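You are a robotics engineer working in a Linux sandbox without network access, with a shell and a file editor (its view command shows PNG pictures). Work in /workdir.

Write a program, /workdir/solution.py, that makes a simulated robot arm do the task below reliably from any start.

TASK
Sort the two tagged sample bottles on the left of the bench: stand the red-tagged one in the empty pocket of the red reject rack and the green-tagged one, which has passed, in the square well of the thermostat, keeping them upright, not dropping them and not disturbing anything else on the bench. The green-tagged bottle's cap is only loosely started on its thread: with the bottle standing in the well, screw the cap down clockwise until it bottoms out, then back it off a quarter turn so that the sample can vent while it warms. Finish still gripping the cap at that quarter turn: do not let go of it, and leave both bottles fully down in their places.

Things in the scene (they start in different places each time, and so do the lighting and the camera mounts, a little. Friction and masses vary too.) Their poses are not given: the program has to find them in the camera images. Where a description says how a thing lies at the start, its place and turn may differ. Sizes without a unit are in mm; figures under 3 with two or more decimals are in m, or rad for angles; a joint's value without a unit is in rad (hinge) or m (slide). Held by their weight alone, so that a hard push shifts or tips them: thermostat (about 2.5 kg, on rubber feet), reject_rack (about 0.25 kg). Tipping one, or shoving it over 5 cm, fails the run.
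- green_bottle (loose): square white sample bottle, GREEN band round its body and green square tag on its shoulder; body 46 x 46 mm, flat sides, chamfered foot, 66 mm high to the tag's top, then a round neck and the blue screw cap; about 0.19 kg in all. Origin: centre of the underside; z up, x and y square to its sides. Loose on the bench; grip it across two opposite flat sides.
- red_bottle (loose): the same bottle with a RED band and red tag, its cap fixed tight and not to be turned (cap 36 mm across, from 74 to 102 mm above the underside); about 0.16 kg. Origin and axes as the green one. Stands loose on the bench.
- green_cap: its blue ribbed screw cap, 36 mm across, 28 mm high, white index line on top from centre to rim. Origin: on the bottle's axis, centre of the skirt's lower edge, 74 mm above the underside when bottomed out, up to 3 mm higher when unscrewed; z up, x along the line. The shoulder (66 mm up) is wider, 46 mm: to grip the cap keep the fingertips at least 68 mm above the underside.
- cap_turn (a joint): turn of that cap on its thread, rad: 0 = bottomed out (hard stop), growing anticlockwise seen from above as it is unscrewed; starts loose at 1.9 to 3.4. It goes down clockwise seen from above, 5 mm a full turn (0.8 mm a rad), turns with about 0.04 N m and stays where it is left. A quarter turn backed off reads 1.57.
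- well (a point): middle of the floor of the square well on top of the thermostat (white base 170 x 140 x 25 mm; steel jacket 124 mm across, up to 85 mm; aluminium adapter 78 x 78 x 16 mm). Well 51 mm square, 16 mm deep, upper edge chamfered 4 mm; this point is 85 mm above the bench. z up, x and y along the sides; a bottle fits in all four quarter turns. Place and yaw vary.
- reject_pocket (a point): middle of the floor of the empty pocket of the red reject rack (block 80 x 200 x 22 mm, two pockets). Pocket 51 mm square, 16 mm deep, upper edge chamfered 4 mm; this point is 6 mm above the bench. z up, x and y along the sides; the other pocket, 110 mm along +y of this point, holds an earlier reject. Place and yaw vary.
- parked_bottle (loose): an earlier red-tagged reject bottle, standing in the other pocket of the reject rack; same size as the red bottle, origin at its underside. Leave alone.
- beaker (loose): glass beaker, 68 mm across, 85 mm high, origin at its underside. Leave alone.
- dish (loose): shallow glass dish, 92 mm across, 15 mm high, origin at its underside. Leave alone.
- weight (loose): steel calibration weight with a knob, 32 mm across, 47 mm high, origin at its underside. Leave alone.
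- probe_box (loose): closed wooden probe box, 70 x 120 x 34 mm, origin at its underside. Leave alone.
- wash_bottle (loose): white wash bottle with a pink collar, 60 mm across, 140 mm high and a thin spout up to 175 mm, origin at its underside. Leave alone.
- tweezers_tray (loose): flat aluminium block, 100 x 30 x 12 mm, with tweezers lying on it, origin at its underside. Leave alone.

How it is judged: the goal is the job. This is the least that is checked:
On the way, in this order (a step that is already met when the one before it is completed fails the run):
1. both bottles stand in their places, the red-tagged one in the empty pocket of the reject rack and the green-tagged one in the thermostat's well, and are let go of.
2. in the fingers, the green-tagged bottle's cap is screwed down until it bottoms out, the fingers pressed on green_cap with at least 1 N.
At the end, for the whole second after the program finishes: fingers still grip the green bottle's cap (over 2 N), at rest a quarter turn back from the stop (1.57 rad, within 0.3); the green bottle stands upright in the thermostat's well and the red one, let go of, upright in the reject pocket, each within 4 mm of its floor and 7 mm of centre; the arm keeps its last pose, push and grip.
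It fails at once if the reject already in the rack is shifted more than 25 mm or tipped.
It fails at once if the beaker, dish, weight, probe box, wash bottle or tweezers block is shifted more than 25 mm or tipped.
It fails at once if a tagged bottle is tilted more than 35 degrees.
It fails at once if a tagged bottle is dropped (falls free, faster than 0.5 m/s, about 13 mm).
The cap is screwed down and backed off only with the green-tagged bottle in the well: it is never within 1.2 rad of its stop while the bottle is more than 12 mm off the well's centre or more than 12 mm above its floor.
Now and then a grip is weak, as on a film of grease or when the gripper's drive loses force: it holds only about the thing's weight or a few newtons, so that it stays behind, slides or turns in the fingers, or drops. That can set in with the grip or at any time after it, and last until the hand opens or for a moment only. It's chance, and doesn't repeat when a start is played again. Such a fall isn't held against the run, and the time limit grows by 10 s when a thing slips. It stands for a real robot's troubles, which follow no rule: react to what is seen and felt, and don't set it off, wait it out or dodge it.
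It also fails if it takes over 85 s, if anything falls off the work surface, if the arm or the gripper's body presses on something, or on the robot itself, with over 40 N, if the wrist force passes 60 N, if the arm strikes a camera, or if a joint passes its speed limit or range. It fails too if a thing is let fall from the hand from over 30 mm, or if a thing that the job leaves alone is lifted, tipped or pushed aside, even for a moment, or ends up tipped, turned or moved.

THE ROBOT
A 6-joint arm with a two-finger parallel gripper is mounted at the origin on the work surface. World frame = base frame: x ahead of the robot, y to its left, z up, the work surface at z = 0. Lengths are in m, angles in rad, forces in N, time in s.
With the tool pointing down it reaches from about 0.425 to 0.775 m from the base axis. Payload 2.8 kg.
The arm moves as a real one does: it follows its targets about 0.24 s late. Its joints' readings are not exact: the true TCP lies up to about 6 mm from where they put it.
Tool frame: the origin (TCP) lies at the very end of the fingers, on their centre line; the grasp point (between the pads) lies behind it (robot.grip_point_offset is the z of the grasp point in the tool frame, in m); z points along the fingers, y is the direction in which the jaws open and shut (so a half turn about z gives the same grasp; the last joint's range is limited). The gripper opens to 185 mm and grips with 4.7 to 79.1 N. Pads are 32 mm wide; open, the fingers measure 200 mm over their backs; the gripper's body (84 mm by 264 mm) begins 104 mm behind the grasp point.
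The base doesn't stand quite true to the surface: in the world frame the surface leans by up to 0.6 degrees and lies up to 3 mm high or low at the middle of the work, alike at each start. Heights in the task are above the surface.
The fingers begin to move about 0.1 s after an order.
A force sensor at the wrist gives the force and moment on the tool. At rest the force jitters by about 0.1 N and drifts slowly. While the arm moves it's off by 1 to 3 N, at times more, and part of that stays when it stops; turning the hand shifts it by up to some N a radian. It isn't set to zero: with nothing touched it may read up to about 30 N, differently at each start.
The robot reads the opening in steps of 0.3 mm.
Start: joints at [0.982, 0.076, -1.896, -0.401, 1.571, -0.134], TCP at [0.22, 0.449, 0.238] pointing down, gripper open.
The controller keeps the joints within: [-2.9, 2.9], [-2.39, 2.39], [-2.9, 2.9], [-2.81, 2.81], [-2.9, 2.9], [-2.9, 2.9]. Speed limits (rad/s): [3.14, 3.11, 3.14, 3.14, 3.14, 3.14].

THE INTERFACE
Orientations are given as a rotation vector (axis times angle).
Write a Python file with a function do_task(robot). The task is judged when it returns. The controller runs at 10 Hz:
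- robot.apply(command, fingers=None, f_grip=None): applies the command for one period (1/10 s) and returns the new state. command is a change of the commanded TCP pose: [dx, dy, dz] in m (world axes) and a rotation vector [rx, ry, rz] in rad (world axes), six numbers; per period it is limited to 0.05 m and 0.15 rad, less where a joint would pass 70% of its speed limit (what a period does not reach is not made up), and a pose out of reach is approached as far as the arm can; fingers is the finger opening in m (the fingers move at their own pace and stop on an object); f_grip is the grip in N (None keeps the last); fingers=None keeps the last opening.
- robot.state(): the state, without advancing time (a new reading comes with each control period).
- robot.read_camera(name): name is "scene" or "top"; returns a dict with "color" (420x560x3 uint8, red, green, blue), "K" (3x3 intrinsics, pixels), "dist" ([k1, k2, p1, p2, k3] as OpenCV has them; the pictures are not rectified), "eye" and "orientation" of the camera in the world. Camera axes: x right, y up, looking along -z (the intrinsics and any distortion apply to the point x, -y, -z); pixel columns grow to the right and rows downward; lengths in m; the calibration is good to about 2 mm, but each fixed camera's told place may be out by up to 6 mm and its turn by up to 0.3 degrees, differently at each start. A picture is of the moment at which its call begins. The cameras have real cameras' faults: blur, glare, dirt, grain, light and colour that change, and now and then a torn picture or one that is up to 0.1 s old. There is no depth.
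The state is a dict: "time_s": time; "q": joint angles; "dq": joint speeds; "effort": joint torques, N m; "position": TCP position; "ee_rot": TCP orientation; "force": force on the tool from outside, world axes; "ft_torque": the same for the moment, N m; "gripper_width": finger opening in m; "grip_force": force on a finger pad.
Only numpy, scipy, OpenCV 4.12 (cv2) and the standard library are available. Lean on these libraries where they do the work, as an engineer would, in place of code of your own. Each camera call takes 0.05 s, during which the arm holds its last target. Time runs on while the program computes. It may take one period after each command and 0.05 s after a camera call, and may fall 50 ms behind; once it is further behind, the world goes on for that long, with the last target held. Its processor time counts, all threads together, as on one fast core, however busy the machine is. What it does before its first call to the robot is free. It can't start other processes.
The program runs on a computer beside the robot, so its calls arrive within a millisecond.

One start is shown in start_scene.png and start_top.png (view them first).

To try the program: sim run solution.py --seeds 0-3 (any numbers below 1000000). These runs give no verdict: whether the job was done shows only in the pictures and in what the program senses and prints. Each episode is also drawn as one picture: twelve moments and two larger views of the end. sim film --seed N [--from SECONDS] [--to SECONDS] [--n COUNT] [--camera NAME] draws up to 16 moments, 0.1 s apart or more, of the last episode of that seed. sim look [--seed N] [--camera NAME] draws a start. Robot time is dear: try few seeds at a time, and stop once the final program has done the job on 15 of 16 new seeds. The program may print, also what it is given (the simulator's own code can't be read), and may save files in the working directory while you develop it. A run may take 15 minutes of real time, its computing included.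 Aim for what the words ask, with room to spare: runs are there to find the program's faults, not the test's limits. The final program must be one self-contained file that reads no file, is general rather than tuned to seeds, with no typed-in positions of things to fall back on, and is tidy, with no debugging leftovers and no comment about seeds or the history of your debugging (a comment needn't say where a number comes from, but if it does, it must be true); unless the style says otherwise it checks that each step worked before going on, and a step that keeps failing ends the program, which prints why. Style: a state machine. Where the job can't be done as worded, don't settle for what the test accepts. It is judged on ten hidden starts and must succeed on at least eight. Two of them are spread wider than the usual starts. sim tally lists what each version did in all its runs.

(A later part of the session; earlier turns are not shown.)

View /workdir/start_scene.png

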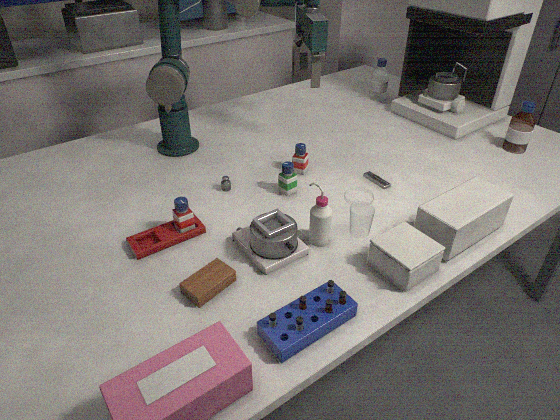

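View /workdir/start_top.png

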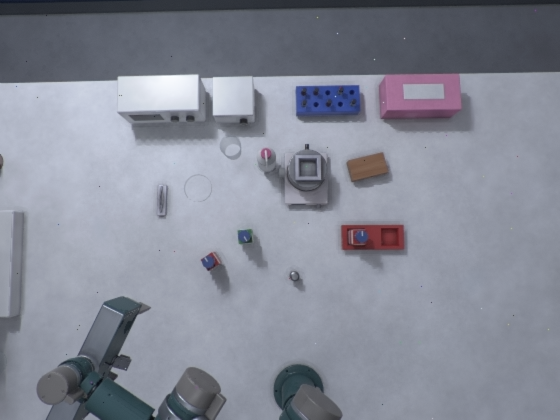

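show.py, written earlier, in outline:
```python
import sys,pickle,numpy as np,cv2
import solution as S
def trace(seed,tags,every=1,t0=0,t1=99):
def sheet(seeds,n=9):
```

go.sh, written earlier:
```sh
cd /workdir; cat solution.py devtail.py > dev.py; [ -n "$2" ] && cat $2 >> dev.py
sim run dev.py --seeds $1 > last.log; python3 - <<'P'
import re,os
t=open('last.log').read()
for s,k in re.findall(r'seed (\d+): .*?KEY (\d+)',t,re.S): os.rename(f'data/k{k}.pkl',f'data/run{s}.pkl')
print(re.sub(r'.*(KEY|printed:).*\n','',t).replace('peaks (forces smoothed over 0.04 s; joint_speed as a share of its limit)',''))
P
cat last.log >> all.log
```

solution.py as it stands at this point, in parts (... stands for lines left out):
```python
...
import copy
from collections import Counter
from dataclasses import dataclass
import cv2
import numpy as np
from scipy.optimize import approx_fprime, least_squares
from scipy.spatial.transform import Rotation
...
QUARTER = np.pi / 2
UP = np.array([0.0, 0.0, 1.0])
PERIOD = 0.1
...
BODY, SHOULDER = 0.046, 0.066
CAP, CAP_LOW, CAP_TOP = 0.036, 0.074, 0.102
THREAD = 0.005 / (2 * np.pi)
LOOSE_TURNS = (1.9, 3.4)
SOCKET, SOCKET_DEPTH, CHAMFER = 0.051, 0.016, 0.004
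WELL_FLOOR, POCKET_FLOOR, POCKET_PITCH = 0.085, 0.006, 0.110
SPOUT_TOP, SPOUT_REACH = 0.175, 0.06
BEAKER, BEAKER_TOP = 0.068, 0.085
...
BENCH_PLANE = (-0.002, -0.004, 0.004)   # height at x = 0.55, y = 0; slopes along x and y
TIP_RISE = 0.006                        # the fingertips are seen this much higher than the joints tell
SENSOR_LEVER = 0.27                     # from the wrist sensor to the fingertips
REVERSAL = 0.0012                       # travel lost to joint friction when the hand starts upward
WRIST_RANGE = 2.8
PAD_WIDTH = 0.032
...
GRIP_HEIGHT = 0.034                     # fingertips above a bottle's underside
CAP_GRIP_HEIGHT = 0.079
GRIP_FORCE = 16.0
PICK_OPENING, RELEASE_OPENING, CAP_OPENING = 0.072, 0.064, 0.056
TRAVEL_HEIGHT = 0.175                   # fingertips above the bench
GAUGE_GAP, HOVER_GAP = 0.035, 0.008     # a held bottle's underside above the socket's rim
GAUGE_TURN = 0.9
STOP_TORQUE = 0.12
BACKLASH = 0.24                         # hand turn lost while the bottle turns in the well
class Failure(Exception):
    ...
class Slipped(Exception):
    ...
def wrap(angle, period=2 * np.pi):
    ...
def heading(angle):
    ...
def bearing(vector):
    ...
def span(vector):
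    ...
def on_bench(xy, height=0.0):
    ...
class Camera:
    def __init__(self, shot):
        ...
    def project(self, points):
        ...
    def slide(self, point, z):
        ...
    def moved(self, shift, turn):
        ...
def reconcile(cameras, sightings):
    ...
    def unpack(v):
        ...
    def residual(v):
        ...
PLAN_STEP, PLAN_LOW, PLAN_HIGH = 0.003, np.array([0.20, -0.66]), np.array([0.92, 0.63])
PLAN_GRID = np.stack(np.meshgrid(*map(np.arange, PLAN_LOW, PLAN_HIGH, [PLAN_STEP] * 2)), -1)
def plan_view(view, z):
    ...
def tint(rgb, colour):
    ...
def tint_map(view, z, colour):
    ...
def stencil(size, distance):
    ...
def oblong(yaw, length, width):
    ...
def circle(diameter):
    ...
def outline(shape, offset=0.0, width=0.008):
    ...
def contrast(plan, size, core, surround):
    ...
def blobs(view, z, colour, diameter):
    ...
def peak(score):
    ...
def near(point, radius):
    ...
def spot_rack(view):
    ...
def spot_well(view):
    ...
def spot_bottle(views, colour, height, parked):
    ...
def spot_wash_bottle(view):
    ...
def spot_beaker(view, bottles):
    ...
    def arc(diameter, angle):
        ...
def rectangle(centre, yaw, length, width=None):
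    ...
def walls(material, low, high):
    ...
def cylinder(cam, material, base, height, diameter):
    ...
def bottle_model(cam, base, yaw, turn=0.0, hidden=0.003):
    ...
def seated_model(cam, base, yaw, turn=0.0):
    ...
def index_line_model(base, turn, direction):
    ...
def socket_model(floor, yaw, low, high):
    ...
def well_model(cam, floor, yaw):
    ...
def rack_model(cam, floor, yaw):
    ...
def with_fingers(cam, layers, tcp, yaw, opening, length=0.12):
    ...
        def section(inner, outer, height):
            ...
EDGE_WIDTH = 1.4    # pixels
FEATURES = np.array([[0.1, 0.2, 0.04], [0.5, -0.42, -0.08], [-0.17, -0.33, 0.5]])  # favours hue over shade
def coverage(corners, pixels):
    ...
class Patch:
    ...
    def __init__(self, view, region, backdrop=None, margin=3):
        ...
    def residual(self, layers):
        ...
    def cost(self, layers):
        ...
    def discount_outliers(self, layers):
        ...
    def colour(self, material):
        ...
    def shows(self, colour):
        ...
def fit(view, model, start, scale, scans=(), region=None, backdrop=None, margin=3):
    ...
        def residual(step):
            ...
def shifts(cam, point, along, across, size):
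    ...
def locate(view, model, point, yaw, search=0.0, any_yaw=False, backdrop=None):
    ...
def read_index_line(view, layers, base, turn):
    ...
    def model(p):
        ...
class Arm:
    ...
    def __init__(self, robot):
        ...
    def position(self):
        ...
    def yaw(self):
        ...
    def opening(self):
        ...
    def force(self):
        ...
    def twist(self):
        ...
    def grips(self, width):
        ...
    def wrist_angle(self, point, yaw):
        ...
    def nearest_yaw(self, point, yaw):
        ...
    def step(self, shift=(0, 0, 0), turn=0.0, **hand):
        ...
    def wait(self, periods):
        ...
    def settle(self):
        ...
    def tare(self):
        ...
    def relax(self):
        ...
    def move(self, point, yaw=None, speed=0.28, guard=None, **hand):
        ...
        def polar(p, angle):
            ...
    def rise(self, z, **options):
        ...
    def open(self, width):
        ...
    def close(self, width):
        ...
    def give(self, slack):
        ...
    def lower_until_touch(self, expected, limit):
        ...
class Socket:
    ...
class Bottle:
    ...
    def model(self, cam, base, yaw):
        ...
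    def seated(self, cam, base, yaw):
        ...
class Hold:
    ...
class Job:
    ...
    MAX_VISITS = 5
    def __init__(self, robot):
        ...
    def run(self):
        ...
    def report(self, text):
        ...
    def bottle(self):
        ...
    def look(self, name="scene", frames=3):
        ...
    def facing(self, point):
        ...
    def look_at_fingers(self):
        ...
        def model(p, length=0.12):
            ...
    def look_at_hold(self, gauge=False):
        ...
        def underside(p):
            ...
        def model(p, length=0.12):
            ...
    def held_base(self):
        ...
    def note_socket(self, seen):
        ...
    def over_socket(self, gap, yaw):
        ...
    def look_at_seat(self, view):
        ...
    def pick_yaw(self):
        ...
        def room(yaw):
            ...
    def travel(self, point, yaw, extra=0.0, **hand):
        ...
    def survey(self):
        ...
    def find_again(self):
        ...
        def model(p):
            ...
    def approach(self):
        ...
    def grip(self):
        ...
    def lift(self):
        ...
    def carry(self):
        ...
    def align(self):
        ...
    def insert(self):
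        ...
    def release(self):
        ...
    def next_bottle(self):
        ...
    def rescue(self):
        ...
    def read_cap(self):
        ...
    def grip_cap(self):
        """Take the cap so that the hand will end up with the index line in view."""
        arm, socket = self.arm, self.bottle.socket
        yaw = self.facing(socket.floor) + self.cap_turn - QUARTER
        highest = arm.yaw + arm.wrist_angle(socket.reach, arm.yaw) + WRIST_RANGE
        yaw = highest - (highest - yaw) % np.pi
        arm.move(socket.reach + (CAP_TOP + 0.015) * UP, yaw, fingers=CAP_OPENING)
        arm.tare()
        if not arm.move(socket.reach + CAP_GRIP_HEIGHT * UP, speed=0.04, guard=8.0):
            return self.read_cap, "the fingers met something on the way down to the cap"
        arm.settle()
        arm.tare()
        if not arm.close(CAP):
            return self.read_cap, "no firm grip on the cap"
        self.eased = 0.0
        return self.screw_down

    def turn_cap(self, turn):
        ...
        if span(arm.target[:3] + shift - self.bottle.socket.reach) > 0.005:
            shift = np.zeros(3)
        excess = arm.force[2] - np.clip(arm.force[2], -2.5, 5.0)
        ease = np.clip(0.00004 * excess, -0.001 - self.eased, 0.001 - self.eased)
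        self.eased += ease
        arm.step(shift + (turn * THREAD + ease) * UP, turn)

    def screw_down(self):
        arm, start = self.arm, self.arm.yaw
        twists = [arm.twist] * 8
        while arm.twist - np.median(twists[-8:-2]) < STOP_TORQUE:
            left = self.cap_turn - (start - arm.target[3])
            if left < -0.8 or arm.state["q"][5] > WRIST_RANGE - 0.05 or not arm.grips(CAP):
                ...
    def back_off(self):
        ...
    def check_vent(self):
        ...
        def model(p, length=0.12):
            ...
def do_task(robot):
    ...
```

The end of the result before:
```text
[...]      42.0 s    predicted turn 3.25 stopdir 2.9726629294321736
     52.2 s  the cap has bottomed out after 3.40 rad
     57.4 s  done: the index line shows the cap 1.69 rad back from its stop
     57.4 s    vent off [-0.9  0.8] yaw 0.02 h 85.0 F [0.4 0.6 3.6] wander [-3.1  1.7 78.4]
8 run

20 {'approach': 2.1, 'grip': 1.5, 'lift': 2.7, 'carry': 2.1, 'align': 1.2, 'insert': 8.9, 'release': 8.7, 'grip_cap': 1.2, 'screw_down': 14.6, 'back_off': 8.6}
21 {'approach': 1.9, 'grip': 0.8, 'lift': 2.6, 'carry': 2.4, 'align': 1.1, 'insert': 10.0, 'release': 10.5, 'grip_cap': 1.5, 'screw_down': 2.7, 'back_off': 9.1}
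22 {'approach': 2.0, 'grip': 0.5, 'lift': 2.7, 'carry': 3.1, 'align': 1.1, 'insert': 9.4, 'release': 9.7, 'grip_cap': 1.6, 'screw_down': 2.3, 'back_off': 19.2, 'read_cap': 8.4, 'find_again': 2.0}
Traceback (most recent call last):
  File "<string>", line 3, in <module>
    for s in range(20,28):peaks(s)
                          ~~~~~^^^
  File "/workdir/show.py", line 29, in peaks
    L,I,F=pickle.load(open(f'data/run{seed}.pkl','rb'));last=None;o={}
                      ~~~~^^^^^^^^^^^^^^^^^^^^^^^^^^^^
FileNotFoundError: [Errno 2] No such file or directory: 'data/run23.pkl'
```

```bash
cd /workdir; mv data/run22.pkl data/run23.pkl; sed -i "s/re.findall(r'seed (\\\\d+): .\*?KEY (\\\\d+)',t,re.S)/re.findall(r'seed (\\\\d+): (?:(?!\\\\nseed ).)*?KEY (\\\\d+)',t,re.S)/" go.sh; grep findall go.sh; ls data | grep '^k'; python3 -c "
from show import *
trace(21,['screw_down'],1,49,52);print();trace(23,['grip_cap','screw_down'],1,45.5,47);print();trace(23,['screw_down'],1,55,57);print();trace(26,['grip','lift','carry','rescue'],1,7);sheet([21,23],14)"; sim film --seed 26 --from 8.2 --to 11 --n 16
```

View /workdir/pics/z.png

```text
for s,k in re.findall(r'seed (\d+): (?:(?!\nseed ).)*?KEY (\d+)',t,re.S): os.rename(f'data/k{k}.pkl',f'data/run{s}.pkl')
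screw_ 49.1 [ 505.9 -151.1  161.1] [0.3 0.5 1. ] 0.84 [-1.2 -0.   0.7] -0.399 35.7 16.0
screw_ 49.2 [ 505.9 -151.1  161.1] [0.3 0.5 1. ] 0.76 [-0.3 -0.4  0.4] -0.386 35.7 16.0
screw_ 49.3 [ 505.9 -151.1  161. ] [0.4 0.5 1. ] 0.68 [ 0.5 -0.6 -0. ] -0.375 35.7 16.0
screw_ 49.4 [ 505.9 -151.1  160.9] [0.4 0.4 1. ] 0.60 [-0.1 -0.6 -0.2] -0.349 35.7 16.0
screw_ 49.5 [ 505.9 -151.1  160.9] [0.4 0.4 1. ] 0.52 [ 0.  -1.4 -0.5] -0.328 35.7 16.0
screw_ 49.6 [ 505.9 -151.1  160.8] [0.4 0.4 1. ] 0.44 [-0.1 -1.3 -0.2] -0.311 35.7 15.9
screw_ 49.7 [ 505.9 -151.1  160.7] [0.3 0.5 1. ] 0.36 [ 0.1 -1.3 -0.3] -0.275 35.7 15.9
screw_ 49.8 [ 505.9 -151.1  160.7] [0.3 0.4 1.1] 0.28 [-0.3 -1.9 -0.4] -0.269 35.7 15.9
screw_ 49.9 [ 505.9 -151.2  160.6] [0.3 0.5 1.1] 0.20 [-0.2 -2.3 -1.1] -0.250 35.7 15.9
screw_ 50.0 [ 505.9 -151.3  160.5] [0.3 0.5 1. ] 0.12 [-0.8 -2.3  0.2] -0.222 35.7 15.9
screw_ 50.1 [ 505.8 -151.4  160.5] [0.4 0.5 1. ] 0.04 [-0.2 -2.4  0. ] -0.201 35.7 15.9
screw_ 50.2 [ 505.8 -151.6  160.4] [0.4 0.6 1.1] -0.04 [-0.8 -2.3 -0.4] -0.181 35.7 15.9
screw_ 50.3 [ 505.7 -151.7  160.4] [0.5 0.7 1. ] -0.12 [-0.4 -2.4 -1.3] -0.148 35.7 15.9
screw_ 50.4 [ 505.7 -151.7  160.4] [0.3 0.8 0.8] 0.05 [-0.3 -2.  -1.4] -0.151 35.7 15.9
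screw_ 50.5 [ 505.7 -151.7  160.4] [0.3 0.8 0.8] 0.05 [-0.6 -2.5 -0.6] -0.130 35.7 15.9
screw_ 50.6 [ 505.7 -151.7  160.4] [0.4 0.9 0.8] 0.05 [-0.8 -0.8  0.3] -0.147 35.7 15.9
screw_ 50.7 [ 505.7 -151.7  160.4] [0.4 0.9 0.8] 0.05 [-0.5 -0.2  1.2] -0.178 35.7 15.9

grip_c 45.5 [686.7 -30.9 161.3] [0.4 0.8 1.2] 0.71 [ 0.5  0.4 -0.5] -0.383 56.1 0.0
grip_c 45.6 [686.7 -30.9 161.3] [0.4 0.5 1. ] 0.71 [ 0.2  0.4 -0.7] -0.365 56.1 0.0
grip_c 45.7 [686.7 -30.9 161.3] [0.3 0.3 0.9] 0.71 [ 0.5  0.3 -0.7] -0.376 56.1 0.0
grip_c 45.8 [686.7 -30.9 161.3] [0.3 0.4 0.9] 0.71 [ 0.4  0.3 -0.6] -0.387 48.8 0.0
grip_c 45.9 [686.7 -30.9 161.3] [0.3 0.3 0.8] 0.71 [ 0.4  0.2 -0.7] -0.371 39.9 0.0
grip_c 46.0 [686.7 -30.9 161.3] [0.3 0.3 0.8] 0.71 [ 0.4  0.6 -1.4] -0.377 35.7 16.0
grip_c 46.1 [686.7 -30.9 161.3] [0.3 0.3 0.8] 0.71 [ 0.1  0.5 -1.1] -0.369 35.7 16.0
screw_ 46.2 [686.7 -30.9 161.2] [0.3 0.3 0.9] 0.63 [ 0.1  0.4 -1.2] -0.369 35.7 16.0
screw_ 46.3 [686.7 -30.9 161.2] [0.3 0.3 0.9] 0.55 [ 0.9  0.4 -1.1] -0.354 35.7 16.0
screw_ 46.4 [686.7 -30.9 161.1] [0.3 0.3 1. ] 0.47 [ 0.1  1.  -0.5] -0.302 35.7 16.0
screw_ 46.5 [686.7 -30.9 161. ] [0.3 0.3 1.1] 0.39 [-0.5  0.6 -0.4] -0.245 35.7 16.0
screw_ 46.6 [686.7 -30.9 161. ] [0.2 0.3 1. ] 0.55 [-0.6  0.3  0.5] -0.240 35.7 16.0
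screw_ 46.7 [686.7 -30.9 161. ] [0.2 0.3 1. ] 0.55 [-0.7  0.2  0.5] -0.245 35.7 16.0
screw_ 46.8 [686.7 -30.9 161. ] [0.3 0.3 0.9] 0.55 [0.1 0.1 0.3] -0.282 35.7 16.0
screw_ 46.9 [686.7 -30.9 161. ] [0.4 0.3 0.9] 0.55 [-0.2 -0.2  1.3] -0.293 35.7 16.0

screw_ 55.3 [686.7 -30.9 161.2] [0.3 0.3 0.9] 2.23 [ 0.2 -0.3 -0.5] 0.027 35.7 16.0
screw_ 55.4 [686.7 -30.9 161.2] [0.2 0.3 0.9] 2.15 [ 0.1  0.6 -0.4] 0.024 35.7 16.0
screw_ 55.5 [686.7 -30.9 161.1] [0.3 0.3 1. ] 2.07 [-0.1  0.5 -0.5] 0.035 35.7 16.0
screw_ 55.6 [686.7 -30.9 161. ] [0.2 0.3 1. ] 1.99 [ 0.7  0.3 -0.8] 0.066 35.7 16.0
screw_ 55.7 [686.7 -30.9 161. ] [0.2 0.4 1.1] 1.91 [0.1 0.1 0.1] 0.112 35.7 16.0
screw_ 55.8 [686.7 -30.9 160.9] [0.2 0.4 1.1] 1.83 [-0.7 -0.2  0.8] 0.138 35.7 16.0
screw_ 55.9 [686.7 -30.9 160.9] [0.2 0.4 1.1] 1.75 [-0.8 -1.2 -0.4] 0.193 35.7 16.0
screw_ 56.0 [686.7 -30.9 160.9] [0.1 0.4 1. ] 1.91 [-1.2 -0.8  0.2] 0.195 35.7 16.0
screw_ 56.1 [686.7 -30.9 160.9] [0.2 0.4 1. ] 1.91 [-1.6 -0.4  1.5] 0.178 35.7 16.0
screw_ 56.2 [686.7 -30.9 160.9] [0.3 0.4 0.9] 1.91 [ 0.2 -0.2  1.4] 0.148 35.7 16.0
screw_ 56.3 [686.7 -30.9 160.9] [0.4 0.4 0.9] 1.91 [ 0.4 -0.1  1.9] 0.161 35.7 16.0

grip 7.8 [486.2 498.1  34.2] [0.4 0.5 1.3] 0.72 [-0.  -0.1  0.1] -0.003 72.0 0.0
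grip 7.9 [486.2 498.1  34.2] [0.4 0.5 1.1] 0.72 [ 0.1 -0.1  0.1] -0.000 72.0 0.0
grip 8.0 [486.2 498.1  34.2] [0.3 0.5 1. ] 0.72 [-0.  -0.4  0. ] 0.011 72.0 0.0
grip 8.1 [486.2 498.1  34.2] [0.3 0.4 0.9] 0.72 [ 0.1 -0.3  0. ] 0.011 64.7 0.0
grip 8.2 [486.2 498.1  34.2] [0.3 0.4 0.9] 0.72 [ 0.  -0.3  0.1] 0.010 55.8 0.0
grip 8.3 [486.2 498.1  34.2] [0.3 0.5 0.8] 0.72 [-0.5  0.6  0.2] -0.005 46.9 0.2
grip 8.4 [486.2 498.1  34.2] [0.3 0.4 0.8] 0.72 [ 0.2 -0.5 -0. ] -0.005 46.0 16.0
lift 8.5 [486.2 498.1  36.1] [ 0.3  0.4 -1.1] 0.72 [-0.1 -0.   0. ] -0.006 46.0 16.0
lift 8.6 [486.2 498.1  40.2] [ 0.3  0.4 -5.2] 0.72 [ 0.  -0.3  0.1] 0.005 46.0 16.0
lift 8.7 [486.2 498.1  44.4] [ 0.2  0.4 -9.3] 0.72 [ 0.6 -0.1  0.4] -0.002 46.0 16.0
lift 8.8 [486.2 498.1  46.2] [ -1.1  -0.7 -10.1] 0.72 [-0.1 -0.7 -2.3] -0.005 46.0 16.0
lift 8.9 [486.2 498.1  46.2] [-1.5 -1.  -6.6] 0.72 [ 0.2 -0.4 -1.6] 0.006 46.0 16.0
lift 9.0 [486.2 498.1  46.2] [-1.2 -0.8 -3.3] 0.72 [-0.4 -0.5 -1. ] 0.004 46.0 16.0
lift 9.1 [486.2 498.1  46.2] [-0.5 -0.2 -1.1] 0.72 [-0.1 -0.1 -1.2] -0.007 46.0 16.0
lift 9.2 [486.2 498.1  46.2] [-0.2  0.  -0.3] 0.72 [-0.1 -0.4 -1.2] 0.004 46.0 16.0
lift 9.3 [486.2 498.1  46.2] [-0.1  0.1  0.1] 0.72 [-0.1 -0.7 -1.4] 0.008 46.0 16.0
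carry 9.4 [486.2 498.1  50.7] [ 0.   0.2 -4.1] 0.72 [0.1 0.2 0. ] -0.004 46.0 16.0
carry 9.5 [486.2 498.1  62.5] [ -0.1   0.1 -15. ] 0.72 [ 0.1  0.5 -0.5] -0.006 46.0 16.0
carry 9.6 [486.2 498.1  79.6] [ -0.4  -0.1 -27.8] 0.72 [ 0.   0.1 -0.8] 0.000 45.8 16.0
carry 9.7 [486.2 498.1  99.9] [ -0.1   0.  -38. ] 0.72 [ 4.3 -5.2  0.3] -0.026 35.7 19.1
rescue 9.8 [486.2 498.1  99.9] [  0.3   0.4 -22.9] 0.72 [-4.6  5.1 -0.2] 0.013 35.7 16.0
rescue 9.9 [486.2 498.1  99.9] [ 1.4  1.4 -8.1] 0.72 [-4.   5.5  0.6] 0.011 35.2 16.0
rescue 10.0 [486.2 498.1  99.9] [ 1.6  1.6 -1.1] 0.72 [-3.8  5.6  2.8] 0.030 10.3 0.0
picture: /workdir/pics/part_0_26.png
```

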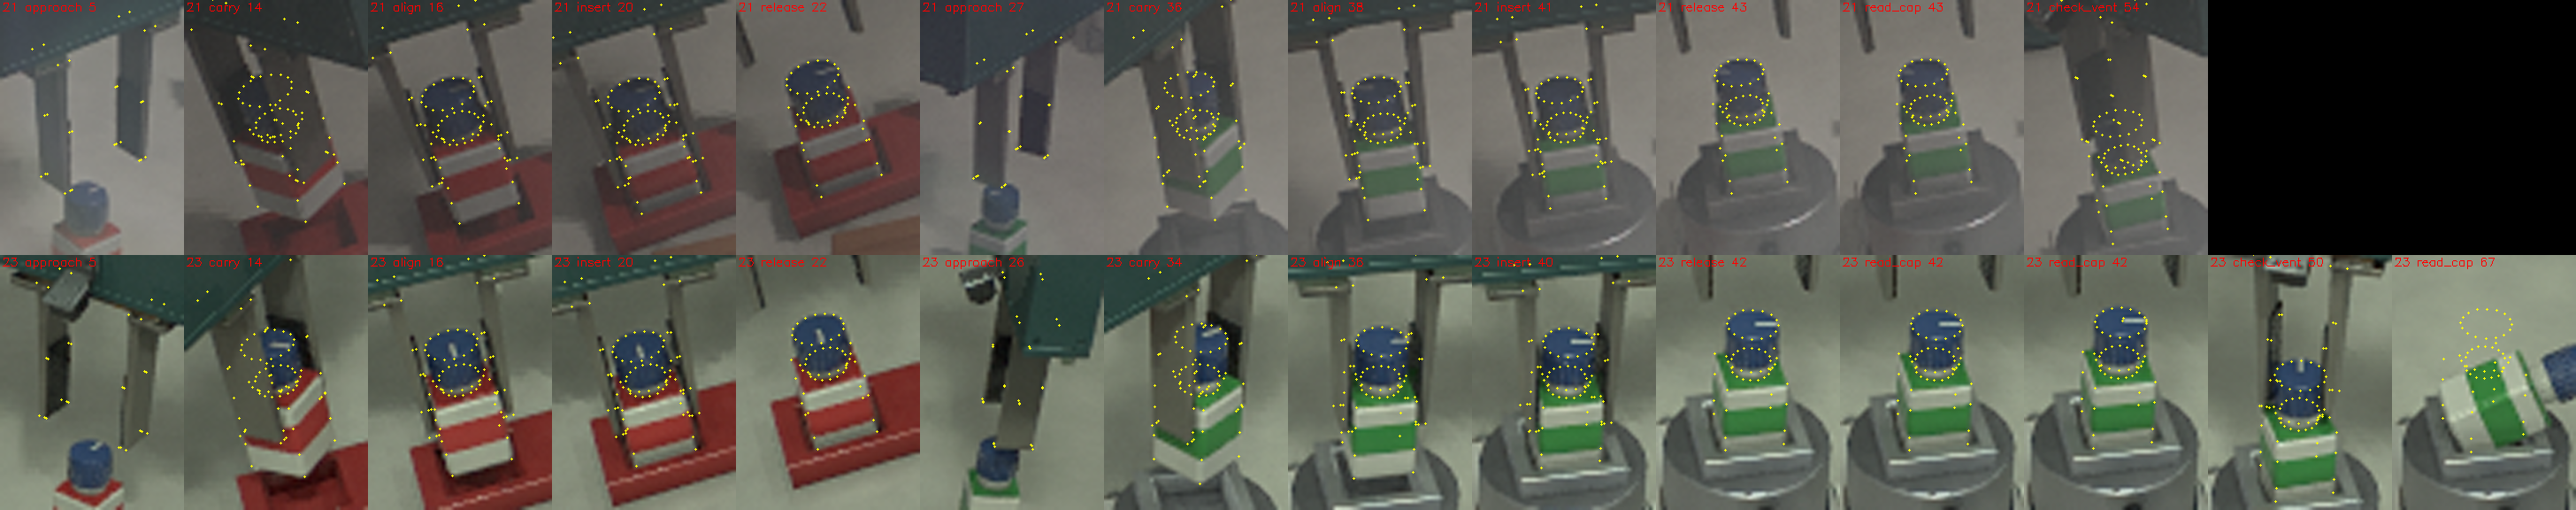

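View /workdir/pics/part_0_26.png

```bash
cd /workdir; python3 - <<'E'
from show import *
import glob
for s in (0,1,3,7,8,11,20,21,23,24,25,27):
    L,I,F=pickle.load(open(f'data/run{s}.pkl','rb'))
    A=[(S.bearing(S.Rotation.from_rotvec(x[2]['ee_rot']).apply([1,0,0])),x[1][3],x[2]['ft_torque'][2],*x[2]['force']) for x in L if x[0]=='grip_cap' and x[2]['gripper_width']>.05 and x[2]['time_s']<48]
    A=np.array(A);y=np.unwrap(A[:,0]);k=np.polyfit(y,A[:,2:],1)[0]
    T=np.array([x[2]['ft_torque'][2] for x in L if x[0]=='screw_down'])
    print(s,'range %.1f'%np.ptp(y),k,'dT',np.round(np.diff(T)[:np.argmax(T)+1][-8:],2),'maxrun',np.round(np.sort(np.diff(T)[:max(np.argmax(np.diff(T)>.09)-1,1)])[-1],3))
E
```

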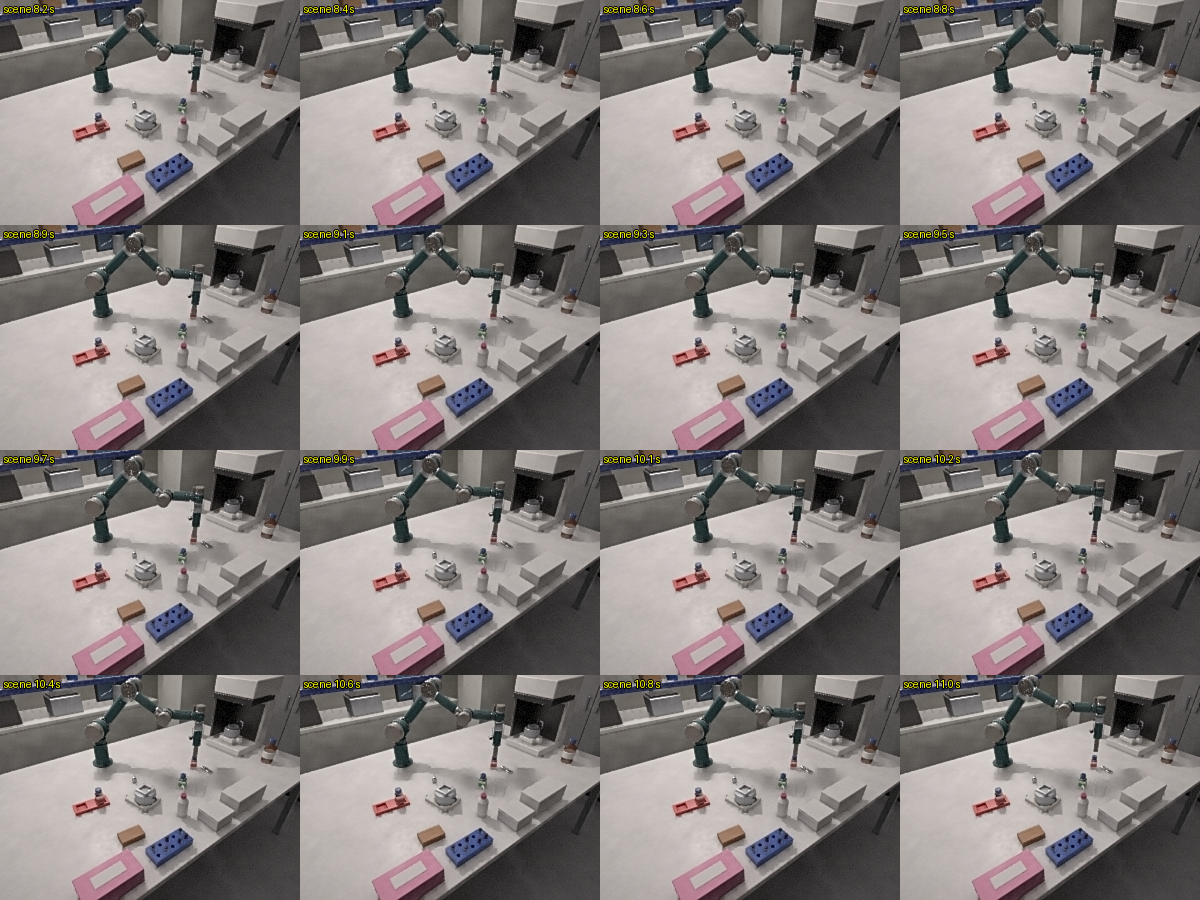

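```text
0 range 0.7 [-0.104 -0.271  1.108  0.362] dT [-0.    0.01 -0.01  0.01  0.07  0.19  0.3  -0.11] maxrun 0.045
1 range 1.2 [-0.117  0.285 -0.36   0.028] dT [-0.01 -0.13 -0.08 -0.03  0.07  0.16  0.26 -0.04] maxrun 0.036
3 range 1.1 [-0.026  0.01   0.151  0.172] dT [ 0.01 -0.01  0.   -0.01  0.39  0.28  0.11 -0.01] maxrun 0.032
7 range 0.2 [ 0.067 -2.366 -2.021 -2.221] dT [-0.    0.02 -0.    0.    0.17  0.31  0.13 -0.02] maxrun 0.042
8 range 1.3 [-0.016 -0.525 -0.382  0.142] dT [-0.02  0.01 -0.01  0.    0.02  0.38  0.27 -0.02] maxrun 0.043
11 range 0.7 [ 0.082 -0.203 -0.322 -0.1  ] dT [-0.02  0.02 -0.   -0.    0.08  0.11  0.25 -0.01] maxrun 0.023
20 range 0.7 [-0.074 -0.566  0.493 -0.019] dT [-0.01 -0.01 -0.01  0.02  0.07  0.3   0.14 -0.07] maxrun 0.036
21 range 1.8 [-0.241  0.059  0.194  0.116] dT [ 0.02  0.03  0.02  0.02  0.03 -0.    0.02 -0.02] maxrun 0.005
23 range 1.1 [-0.376  0.503  0.435  0.045] dT [ 0.01  0.05  0.06  0.01 -0.01] maxrun 0.014
24 range 0.5 [-0.066 -0.311 -0.102  0.57 ] dT [-0.    0.01 -0.02  0.07  0.07  0.04  0.17 -0.1 ] maxrun 0.069
25 range 0.1 [-0.106  0.453  4.829 -3.489] dT [-0.01 -0.    0.    0.08  0.12 -0.04  0.08 -0.09] maxrun 0.043
27 range 1.4 [0.031 0.193 0.261 0.044] dT [ 0.    0.   -0.    0.01  0.15  0.21  0.11 -0.07] maxrun 0.027
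```

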